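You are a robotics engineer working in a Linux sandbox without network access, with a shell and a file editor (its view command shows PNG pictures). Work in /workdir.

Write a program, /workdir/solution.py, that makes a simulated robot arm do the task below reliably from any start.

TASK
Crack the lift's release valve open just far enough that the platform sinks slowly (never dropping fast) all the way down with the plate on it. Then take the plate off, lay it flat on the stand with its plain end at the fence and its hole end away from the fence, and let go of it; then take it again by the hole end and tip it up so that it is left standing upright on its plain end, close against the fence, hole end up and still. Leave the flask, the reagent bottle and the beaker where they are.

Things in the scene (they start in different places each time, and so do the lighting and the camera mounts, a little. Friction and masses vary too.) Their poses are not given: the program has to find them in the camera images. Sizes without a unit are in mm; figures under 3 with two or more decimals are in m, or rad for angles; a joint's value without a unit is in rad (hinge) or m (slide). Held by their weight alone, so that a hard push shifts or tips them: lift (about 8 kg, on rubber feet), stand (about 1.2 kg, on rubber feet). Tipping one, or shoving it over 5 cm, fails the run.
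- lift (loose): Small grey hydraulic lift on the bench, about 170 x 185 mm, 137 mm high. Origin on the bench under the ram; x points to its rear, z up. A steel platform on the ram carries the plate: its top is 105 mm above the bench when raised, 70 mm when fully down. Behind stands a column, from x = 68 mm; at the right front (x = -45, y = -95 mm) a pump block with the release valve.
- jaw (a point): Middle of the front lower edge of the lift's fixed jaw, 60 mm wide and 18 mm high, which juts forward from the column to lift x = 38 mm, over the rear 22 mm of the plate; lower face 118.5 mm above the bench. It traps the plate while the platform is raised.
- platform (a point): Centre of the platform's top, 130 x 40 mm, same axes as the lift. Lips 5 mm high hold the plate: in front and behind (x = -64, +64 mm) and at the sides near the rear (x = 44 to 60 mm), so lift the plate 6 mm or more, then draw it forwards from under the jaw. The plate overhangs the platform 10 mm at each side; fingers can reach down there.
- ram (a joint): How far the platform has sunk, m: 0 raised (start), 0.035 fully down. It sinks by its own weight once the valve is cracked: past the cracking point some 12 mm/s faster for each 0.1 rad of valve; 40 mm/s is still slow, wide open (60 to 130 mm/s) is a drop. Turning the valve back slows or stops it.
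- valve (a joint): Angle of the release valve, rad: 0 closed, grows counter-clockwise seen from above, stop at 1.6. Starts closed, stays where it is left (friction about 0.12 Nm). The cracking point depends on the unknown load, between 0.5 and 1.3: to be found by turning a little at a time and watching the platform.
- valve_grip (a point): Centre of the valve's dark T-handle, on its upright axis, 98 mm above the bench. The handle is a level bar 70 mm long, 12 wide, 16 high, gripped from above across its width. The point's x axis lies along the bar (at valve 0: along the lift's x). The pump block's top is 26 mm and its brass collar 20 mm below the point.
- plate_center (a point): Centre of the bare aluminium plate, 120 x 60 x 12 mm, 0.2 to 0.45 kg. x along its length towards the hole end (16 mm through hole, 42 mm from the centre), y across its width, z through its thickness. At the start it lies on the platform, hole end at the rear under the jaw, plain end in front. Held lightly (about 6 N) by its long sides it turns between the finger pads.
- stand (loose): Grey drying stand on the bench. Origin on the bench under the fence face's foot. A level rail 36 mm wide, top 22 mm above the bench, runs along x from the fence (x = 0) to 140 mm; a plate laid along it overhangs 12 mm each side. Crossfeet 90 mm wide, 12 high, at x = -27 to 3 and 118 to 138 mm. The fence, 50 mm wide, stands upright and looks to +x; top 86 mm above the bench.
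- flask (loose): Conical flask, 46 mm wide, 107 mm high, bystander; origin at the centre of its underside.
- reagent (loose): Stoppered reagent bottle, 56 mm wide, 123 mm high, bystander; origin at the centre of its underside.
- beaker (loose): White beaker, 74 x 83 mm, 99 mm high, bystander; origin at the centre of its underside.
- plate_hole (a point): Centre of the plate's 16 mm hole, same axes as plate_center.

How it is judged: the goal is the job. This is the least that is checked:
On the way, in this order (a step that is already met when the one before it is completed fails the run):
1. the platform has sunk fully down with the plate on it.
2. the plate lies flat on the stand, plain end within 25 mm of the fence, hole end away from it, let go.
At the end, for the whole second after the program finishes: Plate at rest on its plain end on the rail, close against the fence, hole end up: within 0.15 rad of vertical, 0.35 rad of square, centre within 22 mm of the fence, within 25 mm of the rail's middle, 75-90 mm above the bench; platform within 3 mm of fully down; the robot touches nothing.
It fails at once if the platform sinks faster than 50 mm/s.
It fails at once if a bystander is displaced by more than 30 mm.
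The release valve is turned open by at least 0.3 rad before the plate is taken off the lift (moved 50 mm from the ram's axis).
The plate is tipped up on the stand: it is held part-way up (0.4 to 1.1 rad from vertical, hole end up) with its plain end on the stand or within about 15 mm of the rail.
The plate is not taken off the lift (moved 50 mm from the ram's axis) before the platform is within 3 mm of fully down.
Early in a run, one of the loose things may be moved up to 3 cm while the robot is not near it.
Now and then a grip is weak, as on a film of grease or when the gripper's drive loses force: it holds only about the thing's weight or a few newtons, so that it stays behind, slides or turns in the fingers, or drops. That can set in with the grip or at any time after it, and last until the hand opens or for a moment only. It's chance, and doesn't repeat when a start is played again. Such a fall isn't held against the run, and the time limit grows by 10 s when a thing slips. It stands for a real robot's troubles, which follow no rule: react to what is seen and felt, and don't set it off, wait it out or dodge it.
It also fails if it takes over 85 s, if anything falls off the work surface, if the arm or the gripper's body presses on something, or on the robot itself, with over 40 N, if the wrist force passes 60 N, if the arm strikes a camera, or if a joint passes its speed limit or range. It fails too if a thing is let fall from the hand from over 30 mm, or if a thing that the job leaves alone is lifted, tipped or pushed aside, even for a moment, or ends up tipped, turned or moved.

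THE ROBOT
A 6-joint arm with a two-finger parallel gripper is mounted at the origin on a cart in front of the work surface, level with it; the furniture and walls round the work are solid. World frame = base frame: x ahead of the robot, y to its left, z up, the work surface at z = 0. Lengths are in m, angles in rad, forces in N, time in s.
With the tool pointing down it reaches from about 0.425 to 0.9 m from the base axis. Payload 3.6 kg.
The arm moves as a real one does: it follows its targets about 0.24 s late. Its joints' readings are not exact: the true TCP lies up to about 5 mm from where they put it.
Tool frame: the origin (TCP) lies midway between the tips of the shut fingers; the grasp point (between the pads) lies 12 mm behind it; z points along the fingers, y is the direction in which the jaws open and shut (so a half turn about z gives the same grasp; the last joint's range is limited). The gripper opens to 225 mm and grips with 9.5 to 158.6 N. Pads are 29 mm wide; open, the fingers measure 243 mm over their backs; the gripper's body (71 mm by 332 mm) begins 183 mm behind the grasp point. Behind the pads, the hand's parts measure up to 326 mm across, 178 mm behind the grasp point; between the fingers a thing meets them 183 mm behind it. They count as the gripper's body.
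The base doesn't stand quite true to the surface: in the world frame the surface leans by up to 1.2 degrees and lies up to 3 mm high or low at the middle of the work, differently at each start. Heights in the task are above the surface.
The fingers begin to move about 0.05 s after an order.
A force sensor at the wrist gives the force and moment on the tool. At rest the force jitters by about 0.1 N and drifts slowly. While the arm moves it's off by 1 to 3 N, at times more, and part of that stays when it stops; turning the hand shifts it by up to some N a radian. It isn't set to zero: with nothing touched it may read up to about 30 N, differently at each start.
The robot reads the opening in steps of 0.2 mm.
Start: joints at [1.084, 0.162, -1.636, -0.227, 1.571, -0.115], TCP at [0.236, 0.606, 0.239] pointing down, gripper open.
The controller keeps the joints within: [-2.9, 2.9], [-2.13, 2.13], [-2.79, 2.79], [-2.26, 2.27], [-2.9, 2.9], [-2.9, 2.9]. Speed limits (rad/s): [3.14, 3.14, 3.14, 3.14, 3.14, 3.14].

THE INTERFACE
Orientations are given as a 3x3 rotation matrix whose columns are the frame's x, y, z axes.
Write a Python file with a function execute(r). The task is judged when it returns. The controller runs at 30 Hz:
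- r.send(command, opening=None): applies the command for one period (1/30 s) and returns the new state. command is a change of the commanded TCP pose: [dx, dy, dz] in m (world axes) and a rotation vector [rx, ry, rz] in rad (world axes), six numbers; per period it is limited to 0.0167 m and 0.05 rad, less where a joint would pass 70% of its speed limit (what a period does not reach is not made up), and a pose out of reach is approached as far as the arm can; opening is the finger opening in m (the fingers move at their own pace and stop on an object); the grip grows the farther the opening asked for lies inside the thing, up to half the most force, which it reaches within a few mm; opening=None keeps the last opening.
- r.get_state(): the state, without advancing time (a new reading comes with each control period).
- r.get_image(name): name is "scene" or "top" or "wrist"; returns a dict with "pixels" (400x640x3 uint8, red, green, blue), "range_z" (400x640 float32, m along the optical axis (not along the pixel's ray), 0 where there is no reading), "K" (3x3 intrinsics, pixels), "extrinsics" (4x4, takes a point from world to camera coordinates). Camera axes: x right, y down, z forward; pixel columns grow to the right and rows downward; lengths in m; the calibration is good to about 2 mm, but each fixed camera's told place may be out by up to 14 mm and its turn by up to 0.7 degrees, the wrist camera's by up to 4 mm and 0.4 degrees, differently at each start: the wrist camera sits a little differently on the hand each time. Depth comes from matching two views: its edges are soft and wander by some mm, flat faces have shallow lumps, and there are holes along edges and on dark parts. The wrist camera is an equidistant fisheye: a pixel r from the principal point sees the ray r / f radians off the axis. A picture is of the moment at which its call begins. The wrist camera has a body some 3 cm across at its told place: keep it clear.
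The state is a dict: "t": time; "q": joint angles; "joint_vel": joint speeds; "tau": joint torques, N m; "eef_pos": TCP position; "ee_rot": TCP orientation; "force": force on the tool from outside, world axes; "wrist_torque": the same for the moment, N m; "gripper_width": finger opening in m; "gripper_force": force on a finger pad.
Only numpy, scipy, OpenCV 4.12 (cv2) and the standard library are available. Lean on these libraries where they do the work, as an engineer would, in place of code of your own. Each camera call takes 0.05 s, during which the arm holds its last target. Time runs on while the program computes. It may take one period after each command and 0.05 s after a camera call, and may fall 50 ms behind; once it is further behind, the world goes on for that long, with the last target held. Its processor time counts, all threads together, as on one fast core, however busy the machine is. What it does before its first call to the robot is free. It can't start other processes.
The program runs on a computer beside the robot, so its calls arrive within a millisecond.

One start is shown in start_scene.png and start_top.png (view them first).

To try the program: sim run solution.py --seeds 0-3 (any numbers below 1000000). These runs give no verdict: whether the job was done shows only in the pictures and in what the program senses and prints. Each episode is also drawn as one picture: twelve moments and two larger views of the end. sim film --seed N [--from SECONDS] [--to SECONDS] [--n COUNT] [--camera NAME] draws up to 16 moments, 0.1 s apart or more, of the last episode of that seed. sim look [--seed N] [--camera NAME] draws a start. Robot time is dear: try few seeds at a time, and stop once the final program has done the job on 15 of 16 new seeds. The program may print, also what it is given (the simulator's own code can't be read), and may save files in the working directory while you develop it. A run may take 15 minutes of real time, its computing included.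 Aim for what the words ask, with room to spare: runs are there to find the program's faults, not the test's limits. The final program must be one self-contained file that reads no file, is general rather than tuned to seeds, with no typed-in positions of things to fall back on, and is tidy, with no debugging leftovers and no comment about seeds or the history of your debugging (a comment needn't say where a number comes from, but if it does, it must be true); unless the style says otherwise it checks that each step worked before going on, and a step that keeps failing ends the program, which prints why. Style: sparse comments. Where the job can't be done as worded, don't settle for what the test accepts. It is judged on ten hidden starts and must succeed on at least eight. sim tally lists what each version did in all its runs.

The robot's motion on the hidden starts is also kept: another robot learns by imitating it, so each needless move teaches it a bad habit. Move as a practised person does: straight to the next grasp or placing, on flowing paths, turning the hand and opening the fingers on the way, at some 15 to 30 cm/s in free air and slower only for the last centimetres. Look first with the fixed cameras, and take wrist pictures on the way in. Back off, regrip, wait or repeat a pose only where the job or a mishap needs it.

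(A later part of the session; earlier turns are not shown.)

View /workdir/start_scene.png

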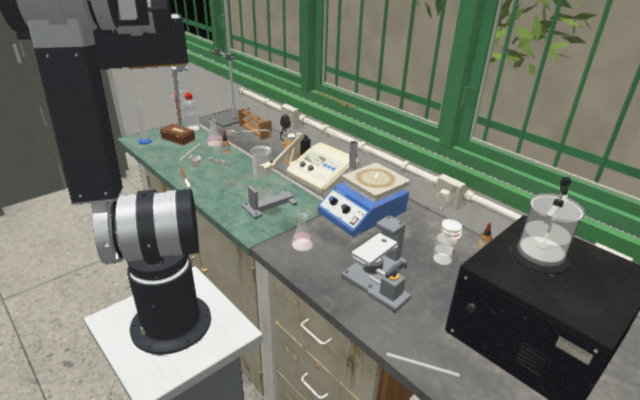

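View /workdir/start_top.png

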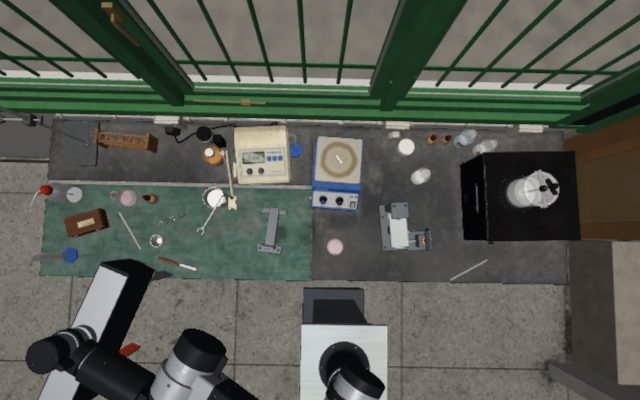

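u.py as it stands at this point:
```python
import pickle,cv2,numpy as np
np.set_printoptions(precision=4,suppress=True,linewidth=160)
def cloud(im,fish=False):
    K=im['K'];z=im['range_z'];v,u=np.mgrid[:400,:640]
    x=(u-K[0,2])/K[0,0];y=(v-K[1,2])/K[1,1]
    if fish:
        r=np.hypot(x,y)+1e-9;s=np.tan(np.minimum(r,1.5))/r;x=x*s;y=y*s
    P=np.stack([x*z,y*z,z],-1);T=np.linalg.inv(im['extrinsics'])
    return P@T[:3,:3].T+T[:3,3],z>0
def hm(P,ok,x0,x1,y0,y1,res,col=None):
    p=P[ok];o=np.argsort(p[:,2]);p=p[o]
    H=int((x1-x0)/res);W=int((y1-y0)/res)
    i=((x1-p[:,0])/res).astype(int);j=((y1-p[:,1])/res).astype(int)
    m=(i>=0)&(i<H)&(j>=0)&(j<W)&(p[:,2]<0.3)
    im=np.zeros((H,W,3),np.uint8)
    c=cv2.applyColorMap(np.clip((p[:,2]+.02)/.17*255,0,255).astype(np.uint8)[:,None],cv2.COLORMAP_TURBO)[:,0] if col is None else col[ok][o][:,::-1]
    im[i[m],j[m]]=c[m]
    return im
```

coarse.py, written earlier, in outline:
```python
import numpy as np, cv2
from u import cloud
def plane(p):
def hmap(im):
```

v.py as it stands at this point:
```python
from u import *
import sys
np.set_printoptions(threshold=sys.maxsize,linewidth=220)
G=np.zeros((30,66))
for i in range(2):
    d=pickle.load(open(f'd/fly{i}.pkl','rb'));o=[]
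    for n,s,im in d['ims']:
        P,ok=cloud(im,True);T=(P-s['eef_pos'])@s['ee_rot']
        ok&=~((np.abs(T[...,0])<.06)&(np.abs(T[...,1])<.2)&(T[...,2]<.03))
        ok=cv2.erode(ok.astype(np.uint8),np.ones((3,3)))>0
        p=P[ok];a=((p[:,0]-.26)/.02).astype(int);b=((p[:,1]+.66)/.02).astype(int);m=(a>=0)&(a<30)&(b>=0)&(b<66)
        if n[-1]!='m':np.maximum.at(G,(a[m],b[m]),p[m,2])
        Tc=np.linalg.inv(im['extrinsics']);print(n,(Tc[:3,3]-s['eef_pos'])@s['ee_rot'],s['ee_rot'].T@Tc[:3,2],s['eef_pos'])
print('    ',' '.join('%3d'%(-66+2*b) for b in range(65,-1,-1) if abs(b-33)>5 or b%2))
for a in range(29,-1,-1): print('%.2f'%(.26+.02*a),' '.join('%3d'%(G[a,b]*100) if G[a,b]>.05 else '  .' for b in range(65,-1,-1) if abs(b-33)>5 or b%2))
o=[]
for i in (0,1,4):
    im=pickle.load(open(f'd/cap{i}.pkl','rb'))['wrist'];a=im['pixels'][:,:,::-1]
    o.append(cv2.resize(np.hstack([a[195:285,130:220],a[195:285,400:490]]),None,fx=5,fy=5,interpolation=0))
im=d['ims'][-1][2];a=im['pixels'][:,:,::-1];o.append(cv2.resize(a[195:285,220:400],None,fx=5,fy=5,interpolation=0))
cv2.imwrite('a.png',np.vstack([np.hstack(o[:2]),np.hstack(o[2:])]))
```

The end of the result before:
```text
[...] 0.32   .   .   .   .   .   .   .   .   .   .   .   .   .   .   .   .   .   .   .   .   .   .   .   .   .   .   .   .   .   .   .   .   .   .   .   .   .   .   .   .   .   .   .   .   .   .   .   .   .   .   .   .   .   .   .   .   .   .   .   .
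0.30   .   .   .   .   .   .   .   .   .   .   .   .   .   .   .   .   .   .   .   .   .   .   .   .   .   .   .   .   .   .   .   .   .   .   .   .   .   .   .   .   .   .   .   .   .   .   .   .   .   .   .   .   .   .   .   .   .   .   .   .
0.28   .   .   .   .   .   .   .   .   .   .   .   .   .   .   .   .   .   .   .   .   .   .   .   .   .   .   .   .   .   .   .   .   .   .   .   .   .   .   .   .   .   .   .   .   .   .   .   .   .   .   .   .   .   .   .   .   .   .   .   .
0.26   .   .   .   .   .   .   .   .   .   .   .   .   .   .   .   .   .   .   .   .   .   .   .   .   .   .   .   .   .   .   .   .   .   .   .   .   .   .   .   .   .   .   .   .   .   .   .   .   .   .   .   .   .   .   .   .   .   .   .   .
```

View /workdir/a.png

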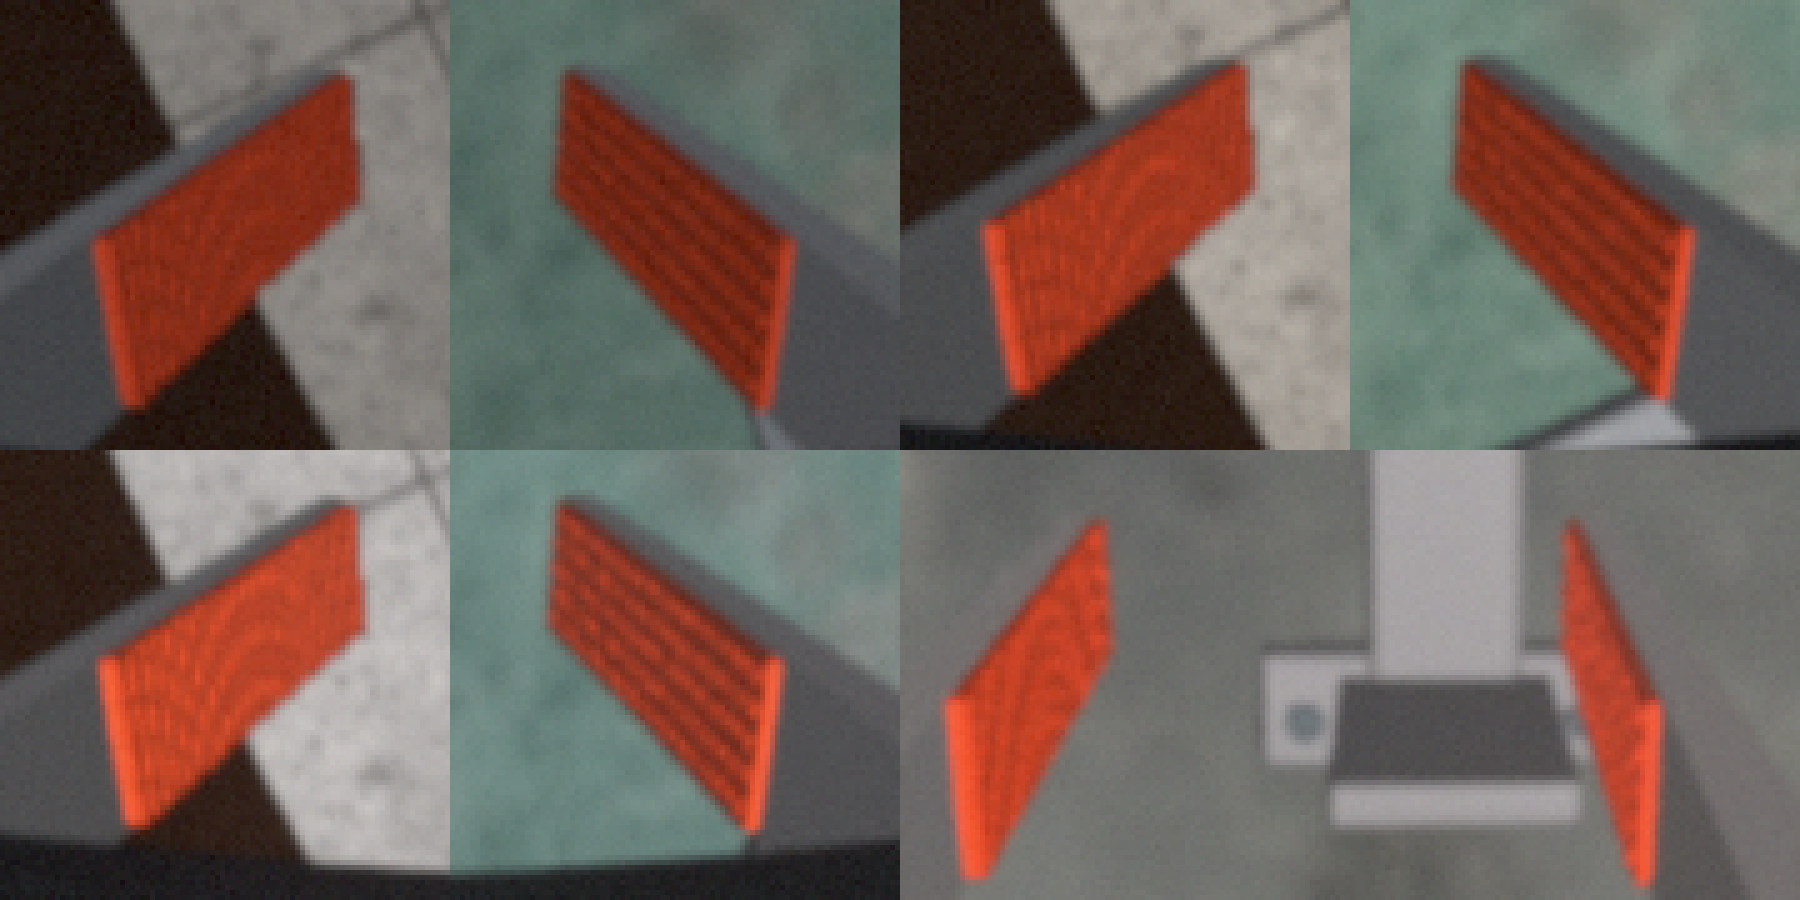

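```bash
cd /workdir; cat > cal.py <<'E'
from u import *
from scipy.optimize import least_squares
from scipy.spatial.transform import Rotation as Ro
def proj(K,P):
    r=np.hypot(P[:,0],P[:,1]);a=np.arctan2(r,P[:,2])/r
    return P[:,:2]*a[:,None]*K[0,0]+K[:2,2]
def outline(im,s,side,TC):
    px=im['pixels'].astype(np.float32);red=(px[...,0]-px[...,1])/(px.sum(2)+30)
    c=proj(im['K'],(np.array([[0,side*s['gripper_width']/2,-.03,1]])@TC.T)[:,:3])[0]
    u0,v0=int(c[0])-50,int(c[1])-45
    w=px[v0:v0+100,u0:u0+100];red=w[...,0]-2*w[...,1]+0*w[...,2]
    red=cv2.resize(w[...,0]-1.9*w[...,1],None,fx=4,fy=4)
    n,l=cv2.connectedComponents((red>0).astype(np.uint8));m=l==l[180,200]
    ct=max(cv2.findContours(m.astype(np.uint8),0,1)[0],key=len)[:,0]
    return (ct+.5)/4-.5+[u0,v0]
A=np.linspace(0,2*np.pi,24,endpoint=False);D=np.c_[np.cos(A),np.sin(A)]
def res(ct,K,TC,d,side,w,g):
    P=np.array([[x,side*(w/2+y+g[3]),z] for x in(-g[2],g[2]) for y in (0,g[1]) for z in(0,-g[0])])
    P=Ro.from_rotvec(d[3:]).apply(P@TC[:3,:3].T+TC[:3,3])+d[:3]
    h=cv2.convexHull(proj(K,P).astype(np.float32),returnPoints=False)[:,0];q=proj(K,P)[h]
    e=np.roll(q,-1,0)-q;n=np.c_[e[:,1],-e[:,0]]/np.linalg.norm(e,axis=1)[:,None]
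    return ((ct[::8,None]-q)*n).sum(2).max(1)
data=[]
for i in range(8):
    d=pickle.load(open(f'd/cap{i}.pkl','rb'));data.append([(d['s'],d['wrist'])])
for i,k in ((0,0),(1,2)):
    data[k]+=[(s,im) for n,s,im in pickle.load(open(f'd/fly{i}.pkl','rb'))['ims'] if n in('stand_hi','valve_hi')]
obs=[]
for i,l in enumerate(data):
    for s,im in l:
        T=np.eye(4);T[:3,:3]=s['ee_rot'];T[:3,3]=s['eef_pos'];TC=im['extrinsics']@T
        for side in(-1,1):obs.append((i,outline(im,s,side,TC),im['K'],TC,side,s['gripper_width']))
def f(x):
    g=x[:5];d=x[5:].reshape(8,6)
    return np.concatenate([res(ct,K,TC,d[i],side,w,g)-g[4] for i,ct,K,TC,side,w in obs]+[(d/([.002]*3+[.004]*3)).ravel()*1.5])
r=least_squares(f,np.r_[.07,.003,.0145,0,0,np.zeros(48)],x_scale=np.r_[[.001]*4,1,[.001]*48],loss='soft_l1',f_scale=.5,diff_step=None)
print(r.x[:5],r.fun.std());print(r.x[5:].reshape(8,6)*1000)
for i,d in enumerate(r.x[5:].reshape(8,6)):
    p=TC[:3,3];print(TC[:3,:3].T@(Ro.from_rotvec(d[3:]).apply(p)+d[:3]-p)*1000)
E
python3 cal.py
cat > v.py <<'E'
from u import *
from coarse import plane
o=[]
for i,nm,F,in ((0,'plate','L'),(1,'valve_lo','L'),(1,'stand_hi','S')):
    d=pickle.load(open(f'd/fly{i}.pkl','rb'));s,im=[(s,im) for n,s,im in d['ims'] if n==nm][0]
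    P,ok=cloud(im,True);p=P[ok];x,y,yaw=d[F];c=plane(p[np.hypot(p[:,0]-x,p[:,1]-y)<.2]);print(c,d['c'])
    h=p[:,2]-p[:,:2]@c[:2]-c[2]
    hist=np.histogram(h[np.hypot(p[:,0]-x,p[:,1]-y)<.15]*1000,np.arange(-5.5,150))[0];print([(k-5,n) for k,n in enumerate(hist) if n>150])
    m=(p[:,1]>.38)&(p[:,1]<.52)&(p[:,0]>.44)&(p[:,0]<.62)
    if m.any():print('holder',np.percentile(h[m],[99,99.8,100]))
    q=np.c_[(p[:,:2]-[x,y])@np.array([[np.cos(yaw),-np.sin(yaw)],[np.sin(yaw),np.cos(yaw)]]),h];q=q[h<.145]
    im2=cv2.resize(cv2.dilate(hm(q,np.ones(len(q),bool),-.12,.18,-.15,.1,.001),np.ones((2,2))),None,fx=2.5,fy=2.5,interpolation=0)
    for k in range(0,300,20):cv2.line(im2,(0,int(k*2.5)),(625,int(k*2.5)),(90,90,90));cv2.putText(im2,str(180-k),(0,int(k*2.5)),0,.4,(255,255,255))
    for k in range(0,250,20):cv2.line(im2,(int(k*2.5),0),(int(k*2.5),750),(90,90,90));cv2.putText(im2,str(100-k),(int(k*2.5),740),0,.4,(255,255,255))
    o.append(im2[:750,:620])
cv2.imwrite('a.png',np.hstack([a[:745] for a in o]))
T=(P-s['eef_pos'])@s['ee_rot'];T=T[ok&(np.abs(T[...,0])<.04)&(T[...,2]<0)]
for z in np.arange(0,.2,.015):
    m=(-T[:,2]>z)&(-T[:,2]<z+.015)
    if m.sum()>5:print(round(z,3),np.percentile(np.abs(T[m,1]),98),np.percentile(T[m,0],98))
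E
python3 v.py
```

View /workdir/a.png

```text
[ 0.1425 -0.      0.0078  0.0032  5.3765] 15.253393281079159
[[  5.3934   3.1864   5.3799   8.0094 -15.7881 -16.3517]
 [  2.1389   2.6935 -12.6405  -0.2092   0.0349  -0.8796]
 [  0.1746   5.7396 -12.4835   2.0156  -0.8872  -0.8767]
 [  2.7921   4.884   -8.8793  -0.4844   0.7127  -0.0205]
 [  2.5445   1.0808  -8.5714  -0.106    0.3111  -0.6154]
 [  3.4058   3.3619 -13.0468  -0.0542   0.0674  -1.6829]
 [  2.2045   3.5334 -11.689    0.683   -0.8059  -1.9722]
 [  2.91    -0.6249 -10.4881   1.1714   1.2426   2.236 ]]
[-2.068   0.936   4.9857]
[ -0.1274   2.178  -12.9425]
[ -2.4863  -0.0667 -13.2372]
[-3.1108  3.0171 -9.7193]
[ 0.6534  2.6586 -8.6163]
[ -0.6636   3.4736 -13.4646]
[ -0.8945   2.0119 -12.1217]
[  3.1253   3.2432 -10.0157]
[-0.0005  0.0211  0.0024] [-0.0028  0.012   0.0098]
[(-2, np.int64(683)), (-1, np.int64(3991)), (0, np.int64(7060)), (1, np.int64(4020)), (2, np.int64(777)), (17, np.int64(359)), (18, np.int64(844)), (19, np.int64(595)), (20, np.int64(202)), (72, np.int64(157)), (81, np.int64(368)), (82, np.int64(1208)), (83, np.int64(993)), (84, np.int64(212)), (136, np.int64(632)), (137, np.int64(1168)), (138, np.int64(568))]
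holder [0.0818 0.0919 0.1   ]
[-0.0208  0.0039  0.0095] [-0.0203  0.0075  0.0023]
[(-2, np.int64(569)), (-1, np.int64(3771)), (0, np.int64(7176)), (1, np.int64(3805)), (2, np.int64(560)), (17, np.int64(360)), (18, np.int64(1048)), (19, np.int64(979)), (20, np.int64(319)), (71, np.int64(152)), (72, np.int64(258)), (73, np.int64(223)), (81, np.int64(667)), (82, np.int64(1961)), (83, np.int64(1256)), (84, np.int64(237)), (106, np.int64(208)), (135, np.int64(262)), (136, np.int64(1031)), (137, np.int64(1150)), (138, np.int64(334))]
holder [0.202  0.2041 0.206 ]
[-0.0183  0.0049  0.0113] [-0.0203  0.0075  0.0023]
[(-2, np.int64(685)), (-1, np.int64(3997)), (0, np.int64(7405)), (1, np.int64(4031)), (2, np.int64(729)), (21, np.int64(290)), (22, np.int64(834)), (23, np.int64(687)), (24, np.int64(213))]
holder [0.0857 0.0987 0.1514]
0.0 0.31598140229353155 0.038233029544409214
0.015 0.27654620430449367 0.037991669919153835
0.03 0.28767696186938835 0.03764452593550905
0.045 0.43484724356023746 0.037425389138386236
0.06 0.3829158735213273 0.03915554758155375
0.075 0.28667478268817437 0.01371566161195975
0.09 0.07469310913405691 0.013541460591199105
0.105 0.06512389191456268 0.013903292255541875
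0.12 0.06840289761997455 0.014092604106599299
0.135 0.07090342391454647 0.01390244305882351
0.15 0.10548380792588448 0.01828885064513731
0.165 0.15297301515828057 0.027844208946235374
0.18 0.11579532275685499 0.029532426743773994
0.195 0.1496599574460736 0.03493857590471133
```

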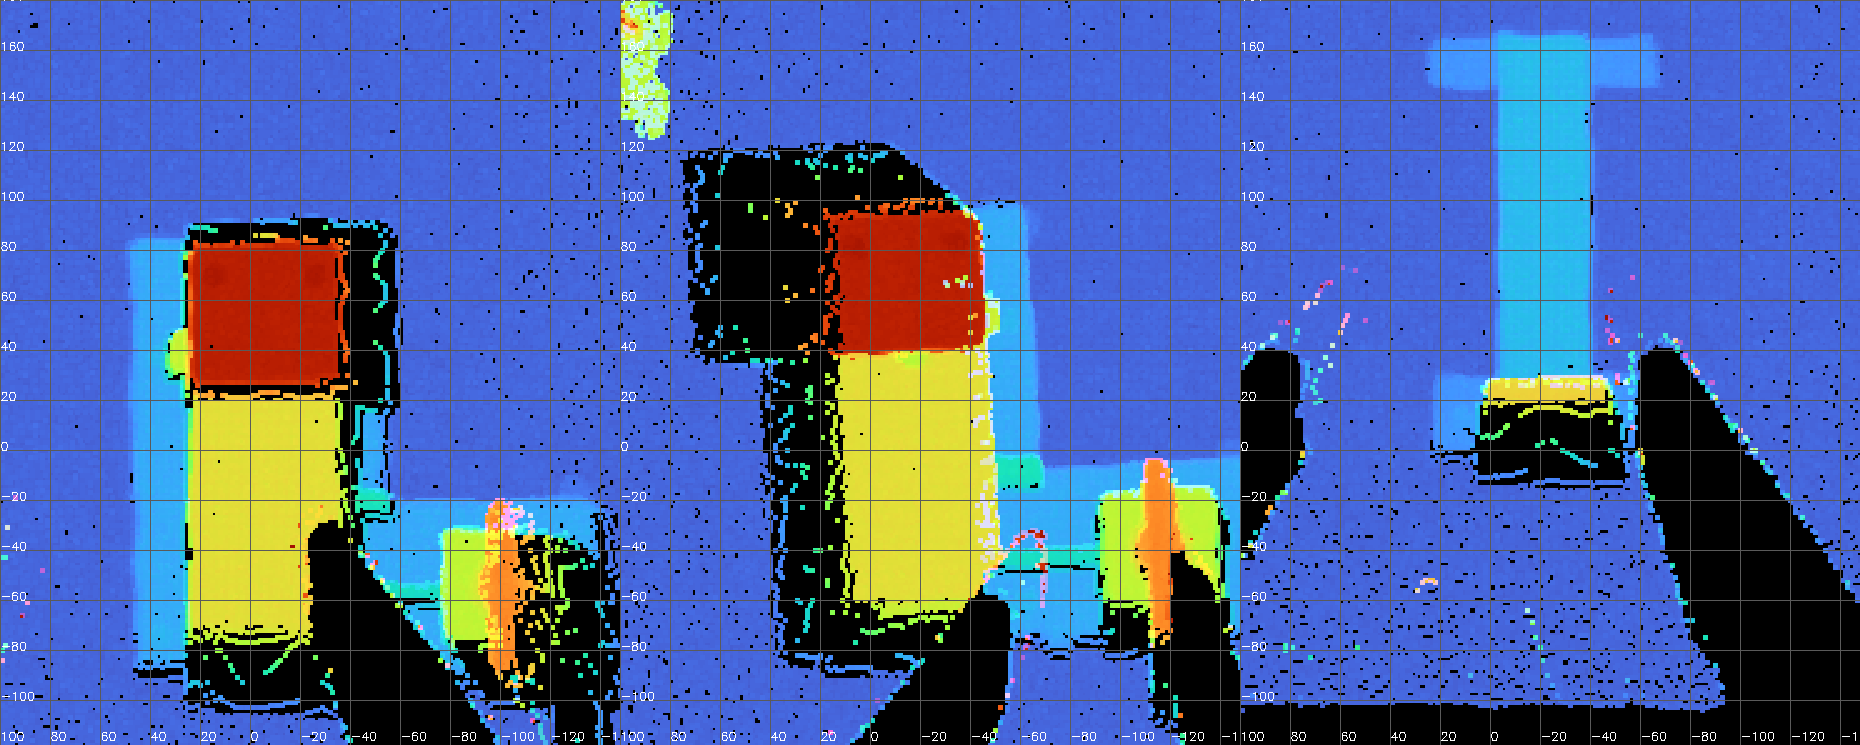

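```bash
cd /workdir; python3 - <<'E'
s=open('cal.py').read()
s=s.replace("n,l=cv2.connectedComponents((red>0).astype(np.uint8));m=l==l[180,200]","n,l,st,ce=cv2.connectedComponentsWithStats((red>0).astype(np.uint8));st[0,4]=0;k=np.argmax(st[:,4]/(20+np.hypot(*(ce-[200,180]).T))**2);m=l==k;print(st[k],ce[k])")
s=s.replace("u0,v0=int(c[0])-50,int(c[1])-45","u0,v0=int(c[0])-50,int(c[1])-45").replace("if n in('stand_hi','valve_hi')","if n in('stand_hi',)")
s=s.replace("[(d/([.002]*3+[.004]*3)).ravel()*1.5])","[(d/([.002]*3+[.004]*3)).ravel()*.7])")
s=s.replace("print(r.x[:5]","print([round(float(res(ct,K,TC,r.x[5:].reshape(8,6)[i],side,w,r.x[:5]).std()),2) for i,ct,K,TC,side,w in obs]);print(r.x[:5]")
open('cal.py','w').write(s)
E
python3 cal.py
cat > v.py <<'E'
from u import *
from coarse import plane
import sys
np.set_printoptions(threshold=sys.maxsize,linewidth=220)
d=pickle.load(open(f'd/fly1.pkl','rb'));G=np.zeros((20,16))
for n,s,im in d['ims']:
  if n in('valve_hi','plate','valve_lo'):
    P,ok=cloud(im,True);z=im['range_z'];ok&=(cv2.dilate(z,np.ones((3,3)))-cv2.erode(z,np.ones((3,3))))<.02
    p=P[ok];c=plane(p[np.hypot(p[:,0]-.5,p[:,1]-.35)<.2]);h=p[:,2]-p[:,:2]@c[:2]-c[2]
    a=np.floor((p[:,0]-.46)/.01).astype(int);b=np.floor((p[:,1]-.36)/.01).astype(int);m=(a>=0)&(a<20)&(b>=0)&(b<16)&(h<.25)
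    np.maximum.at(G,(a[m],b[m]),h[m])
print('   ',np.arange(36,52)*10)
for a in range(20):print(460+a*10,(G[a]*1000).astype(int))
n,s,im=d['ims'][-2];P,ok=cloud(im,True);z=im['range_z'];ok&=(cv2.dilate(z,np.ones((3,3)))-cv2.erode(z,np.ones((3,3))))<.01
T=(P[ok]-s['eef_pos'])@s['ee_rot'];T=T[(np.abs(T[...,0])<.04)&(T[...,2]<0)&(np.abs(T[:,1])<.2)]
for z in np.arange(0.1,.21,.005):
    m=(-T[:,2]>z)&(-T[:,2]<z+.005)
    if m.sum()>5:print(round(z,3),np.percentile(np.abs(T[m,1]),99).round(3),np.percentile(T[m,0],98).round(3))
E
python3 v.py
```

```text
[   42   115   212   273 27791] [144.0919 246.1836]
[  178   110   190   265 23405] [275.5599 237.9612]
[  112   112   124   283 17106] [171.8776 252.2191]
[  205   110    86   282 11973] [248.2815 249.9415]
[   34   105   215   267 28495] [138.059  235.7332]
[  177   103   190   264 23438] [274.7489 230.4272]
[   28   111   218   287 28327] [131.5964 241.9568]
[  168   113   183   262 21282] [262.5279 240.2692]
[   92   108   132   283 18479] [156.3716 247.6605]
[  191   109    79   282 11120] [231.4555 250.7909]
[   47   110   213   273 28015] [148.027  242.6886]
[  178   112   186   266 22999] [273.4645 241.3682]
[   47   100   210   260 27044] [147.1789 226.0545]
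[  173    95   185   258 22281] [268.8102 219.1576]
[   37   108   217   272 28556] [140.9223 240.3717]
[  182   105   194   267 24293] [282.2447 233.7658]
[   33   107   217   272 29038] [137.1561 239.1698]
[  175   102   189   266 23475] [271.7776 231.3676]
[   44    89   213   263 27847] [145.7743 215.6155]
[  179    89   191   261 23352] [276.6493 214.0296]
[3.94, 3.54, 3.05, 2.35, 3.98, 3.54, 4.1, 3.2, 3.22, 2.22, 3.97, 3.42, 3.87, 3.5, 4.0, 3.6, 4.05, 3.62, 4.03, 3.62]
[0.1222 0.     0.011  0.0027 2.2587] 3.6147469056065074
[[ 2.3818  3.8559 -4.5472 -0.1008  1.086  -3.5514]
 [ 1.879   1.3358 -6.3601 -0.3324  0.2226 -1.9618]
 [-0.3362  3.6106 -3.4045 -0.8878 -1.7757 -6.4139]
 [ 2.2891  3.2608 -1.7732 -1.0236  1.4683 -1.8311]
 [ 2.3922 -0.3917 -1.3733  0.009   0.6386 -0.6399]
 [ 3.1477  1.8894 -6.8117 -0.5071  0.711  -1.5119]
 [ 1.9886  2.2051 -6.9449 -0.3895  0.046  -1.1937]
 [ 2.9149 -1.774  -5.7816  0.6612  0.5846  1.4683]]
[-2.9244  2.7985 -5.2411]
[-0.1323  1.996  -6.5283]
[-3.1824 -0.7257 -4.1883]
[-3.1575  2.7814 -2.4725]
[ 0.6573  2.602  -1.2552]
[-0.6281  3.4038 -7.0895]
[-0.8698  2.0349 -7.2833]
[ 3.1308  3.0618 -5.2277]
    [360 370 380 390 400 410 420 430 440 450 460 470 480 490 500 510]
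460 [2 1 1 2 1 2 3 1 2 1 1 2 1 1 1 2]
470 [  1   1   1   2   2   2   2   2   2   2   2 205 200 205   1   2]
480 [  2   2   2   2   2   2   2   2   3   1   2 206 206 205   2   2]
490 [  1   1   2   2   2   2   2   1   1   1   2 205   2   2   2   1]
500 [  1   1   1   2   2   2   2   2   2   2 201 201   2   2   2   3]
510 [  1   2   1   2   2   2   2   2   2   2 201   1   1   2   2   2]
520 [  1   1   1   1   3   2   2   2   2 201 200   1   2   2   2   1]
530 [  1   2   2   2   2   2   1   2 200 201   2   2   2   2   2   2]
540 [  2   1   1   1   2   3   2   2 201 200   1   2   2   2   2   2]
550 [  1   2   2   2  72   2  72 200 200   2   2   2  97  93  95  97]
560 [  2   1   1  67  72  72  72 201   2   1   2  96  94  62  61  97]
570 [  2   1   2  66  73  72 201 201   0   1  97  95   0  61  62  62]
580 [  2   1   2   2  72  72 200 198   0   0  96  44  62  62  61  62]
590 [  2   2   1   2  72 197 200  71   0   1  95  18  61  63  61  62]
600 [  2   1   2   2  72 191  73  70   0   0  98  92  61  63  62  61]
610 [ 2  2  2  1  2 78 78  0  0  0 98 97 90 63 80 96]
620 [ 1  3  2  3  2 82 82  2  0  0  2  2 97 98 97 96]
630 [ 2  3  3  2  1 88 89  2  1  0  0  3  1  1  2  1]
640 [ 1  2  1  1  1 92 93  0  0  0  1  2  0  1  1  0]
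650 [34 35 36 36 35 96 97  1  0  0  2  1  0  0  1  0]
0.1 0.054 0.014
0.105 0.055 0.014
0.11 0.056 0.014
0.115 0.056 0.014
0.12 0.055 0.014
0.125 0.056 0.014
0.13 0.056 0.014
0.135 0.057 0.014
0.14 0.057 0.014
0.145 0.057 0.014
0.15 0.058 0.014
0.155 0.058 0.014
0.16 0.058 0.014
0.165 0.055 0.014
0.18 0.091 0.029
0.185 0.091 0.03
0.19 0.092 0.03
0.195 0.09 0.03
0.2 0.084 0.034
0.205 0.151 0.035
```

```bash
cd /workdir; python3 - <<'E'
s=open('cal.py').read()
s=s.replace("    return ((ct","    n*=np.sign(((q-q.mean(0))*n).sum(1))[:,None]\n    return ((ct").replace(";print(st[k],ce[k])","")
s=s.replace("np.r_[.07,.003,.0145,0,0,np.zeros(48)]","np.r_[.1,.003,.0145,0,0,np.zeros(48)]")
s+='''
o=[]
for i,ct,K,TC,side,w in obs[:4]:
    a=np.zeros((600,450,3),np.uint8);c0=ct.mean(0)-[37,50];g=r.x[:5];d=r.x[5:].reshape(8,6)[i]
    for p in ct:cv2.circle(a,tuple(((p-c0)*6).astype(int).tolist()),1,(0,0,255))
    P=np.array([[x,side*(w/2+y+g[3]),z] for x in(-g[2],g[2]) for y in (0,g[1]) for z in(0,-g[0])])
    for p in proj(K,Ro.from_rotvec(d[3:]).apply(P@TC[:3,:3].T+TC[:3,3])+d[:3]):cv2.circle(a,tuple(((p-c0)*6).astype(int).tolist()),3,(0,255,0))
    o.append(a)
cv2.imwrite('a.png',np.hstack(o))
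'''
open('cal.py','w').write(s)
E
python3 cal.py
```

View /workdir/a.png

```text
[0.97, 0.26, 0.28, 0.46, 0.81, 0.3, 1.6, 0.56, 0.37, 0.42, 1.14, 0.27, 0.81, 0.37, 0.91, 0.27, 1.03, 0.29, 0.9, 0.29]
[ 0.1046  0.0037  0.0143 -0.0003 -1.7575] 0.9251678443628807
[[ 3.7109  2.8438 -1.3451  2.824  -4.095  -5.7489]
 [ 2.3881  0.9303 -2.6376  3.8321 -1.9985 -3.581 ]
 [-0.6671  4.0112 -1.3098  8.4905  0.0444 -3.6376]
 [ 2.8709  4.1506 -0.0958  7.4288  0.3749  0.495 ]
 [ 2.2182 -0.7794  1.4752  3.7593 -0.5975 -4.7517]
 [ 4.2258  1.6596 -3.6892  3.9312 -3.7737 -4.1396]
 [ 1.7411  2.4333 -2.2638  7.4976 -1.6027 -6.6571]
 [ 3.4517 -2.1406 -0.633   6.1735 -1.0619  1.0609]]
[-1.747   2.5938 -1.7321]
[ 0.7113  1.8601 -2.4863]
[-1.2119 -0.5737 -1.4033]
[-1.853   2.9753 -0.3128]
[1.5046 2.1403 1.8994]
[ 0.2383  3.1702 -3.6826]
[ 0.1988  1.3987 -2.1264]
[4.0578 3.1031 0.3248]
```

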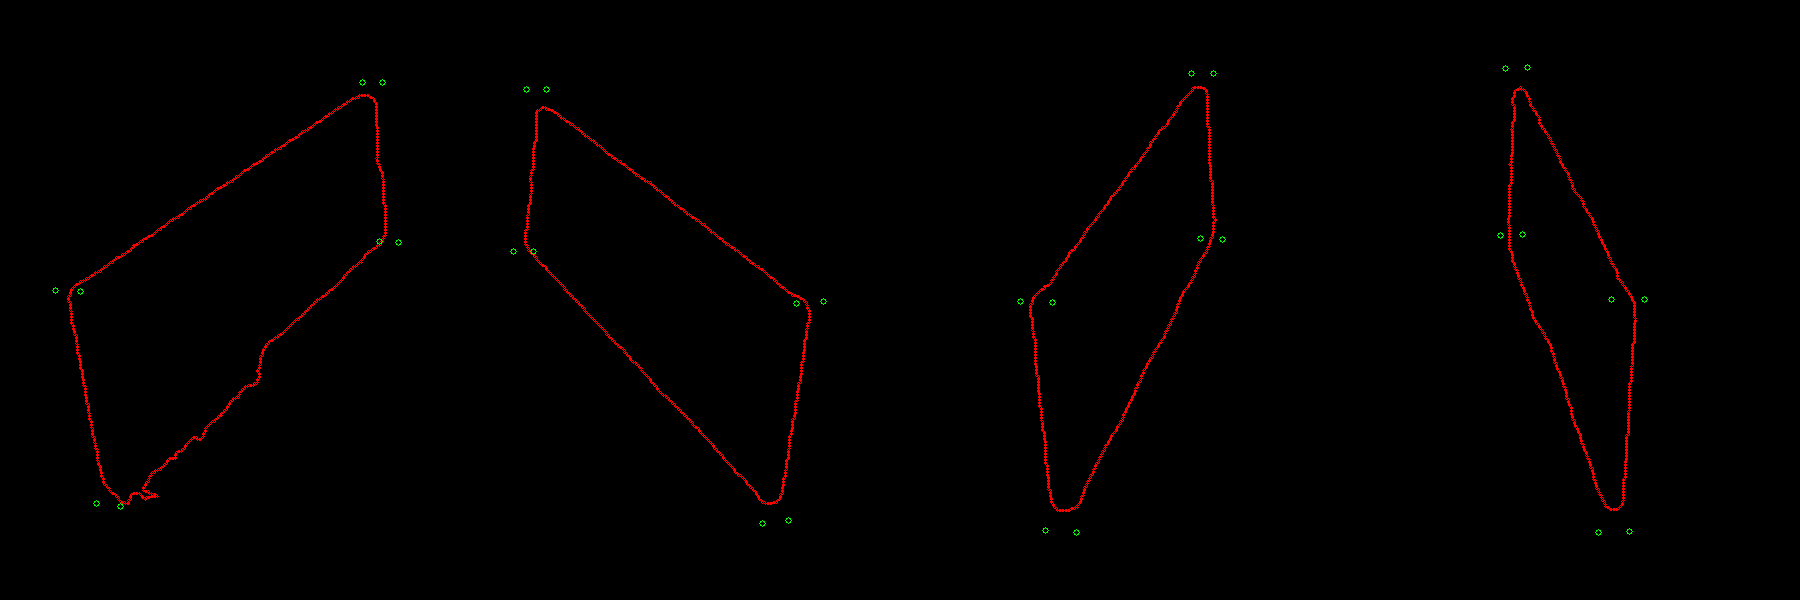

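```bash
cd /workdir; python3 - <<'E'
s=open('cal.py').read()
s=s.replace("red=cv2.resize(w[...,0]-1.9*w[...,1],None,fx=4,fy=4)","rg=w[...,0]-w[...,1];lvl=np.median(rg[(w[...,0]>2*w[...,1])&(rg>40)]);red=cv2.resize(rg-.5*lvl,None,fx=4,fy=4)")
open('cal.py','w').write(s)
E
python3 cal.py; sed -i 's/-g\[4\] for/ for/' cal.py; python3 cal.py
```

```text
[0.42, 0.16, 0.25, 0.5, 0.34, 0.22, 0.37, 0.3, 0.22, 0.45, 0.42, 0.17, 0.36, 0.3, 0.32, 0.24, 0.36, 0.28, 0.36, 0.33]
[ 0.1027  0.0033  0.0134 -0.0003 -0.7182] 0.4392322926883242
[[ 3.7987  1.9251 -2.9455 -1.531  -4.0257 -5.1475]
 [ 2.5797  0.3089 -4.1403  0.0854 -2.1517 -2.3952]
 [-0.5535  1.5728 -2.7164 -1.296  -0.1882 -3.1067]
 [ 2.6488  2.3609 -1.3735  0.3748  1.7191  1.8342]
 [ 2.4962 -1.3574  0.0969  0.3234 -1.184  -4.4973]
 [ 3.7825  0.9749 -5.2234  0.1051 -1.9782 -3.4525]
 [ 1.1875  0.5442 -3.5474 -0.8795  0.7286 -4.443 ]
 [ 3.5566 -2.6148 -1.9665  2.5372 -0.9219  2.1443]]
[-1.7915  2.694  -3.4761]
[ 0.5424  1.9812 -4.144 ]
[-1.4067 -0.5366 -3.1019]
[-1.8998  3.1328 -1.7653]
[1.3472 2.2373 0.3721]
[ 0.103   3.2619 -5.3384]
[-0.1269  1.5142 -3.66  ]
[ 3.7397  3.2268 -1.1817]
[0.44, 0.18, 0.25, 0.47, 0.36, 0.23, 0.4, 0.32, 0.22, 0.44, 0.45, 0.18, 0.39, 0.32, 0.35, 0.25, 0.39, 0.29, 0.39, 0.35]
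[  0.1014   0.0024   0.0129   0.0002 -93.2872] 0.4486597622974515
[[ 3.7626  2.1079 -3.7191 -1.6613 -3.8793 -5.1687]
 [ 2.4923  0.455  -4.911  -0.1503 -1.8489 -2.4312]
 [-0.6259  1.7257 -3.4838 -1.5375  0.0809 -3.1013]
 [ 2.5763  2.4871 -2.1331  0.076   1.9677  1.8851]
 [ 2.4189 -1.2089 -0.6556  0.1013 -0.9164 -4.5227]
 [ 3.7     1.1159 -5.9958 -0.1644 -1.6906 -3.4356]
 [ 1.0983  0.698  -4.3146 -1.0952  1.0417 -4.4055]
 [ 3.47   -2.4535 -2.7315  2.3301 -0.6212  2.1666]]
[-1.8513  2.7036 -4.2797]
[ 0.4863  1.9875 -4.9441]
[-1.471  -0.5265 -3.9013]
[-1.9561  3.1353 -2.5567]
[ 1.2894  2.2428 -0.41  ]
[ 0.0431  3.2674 -6.142 ]
[-0.1842  1.5202 -4.4565]
[ 3.6765  3.2318 -1.9767]
```

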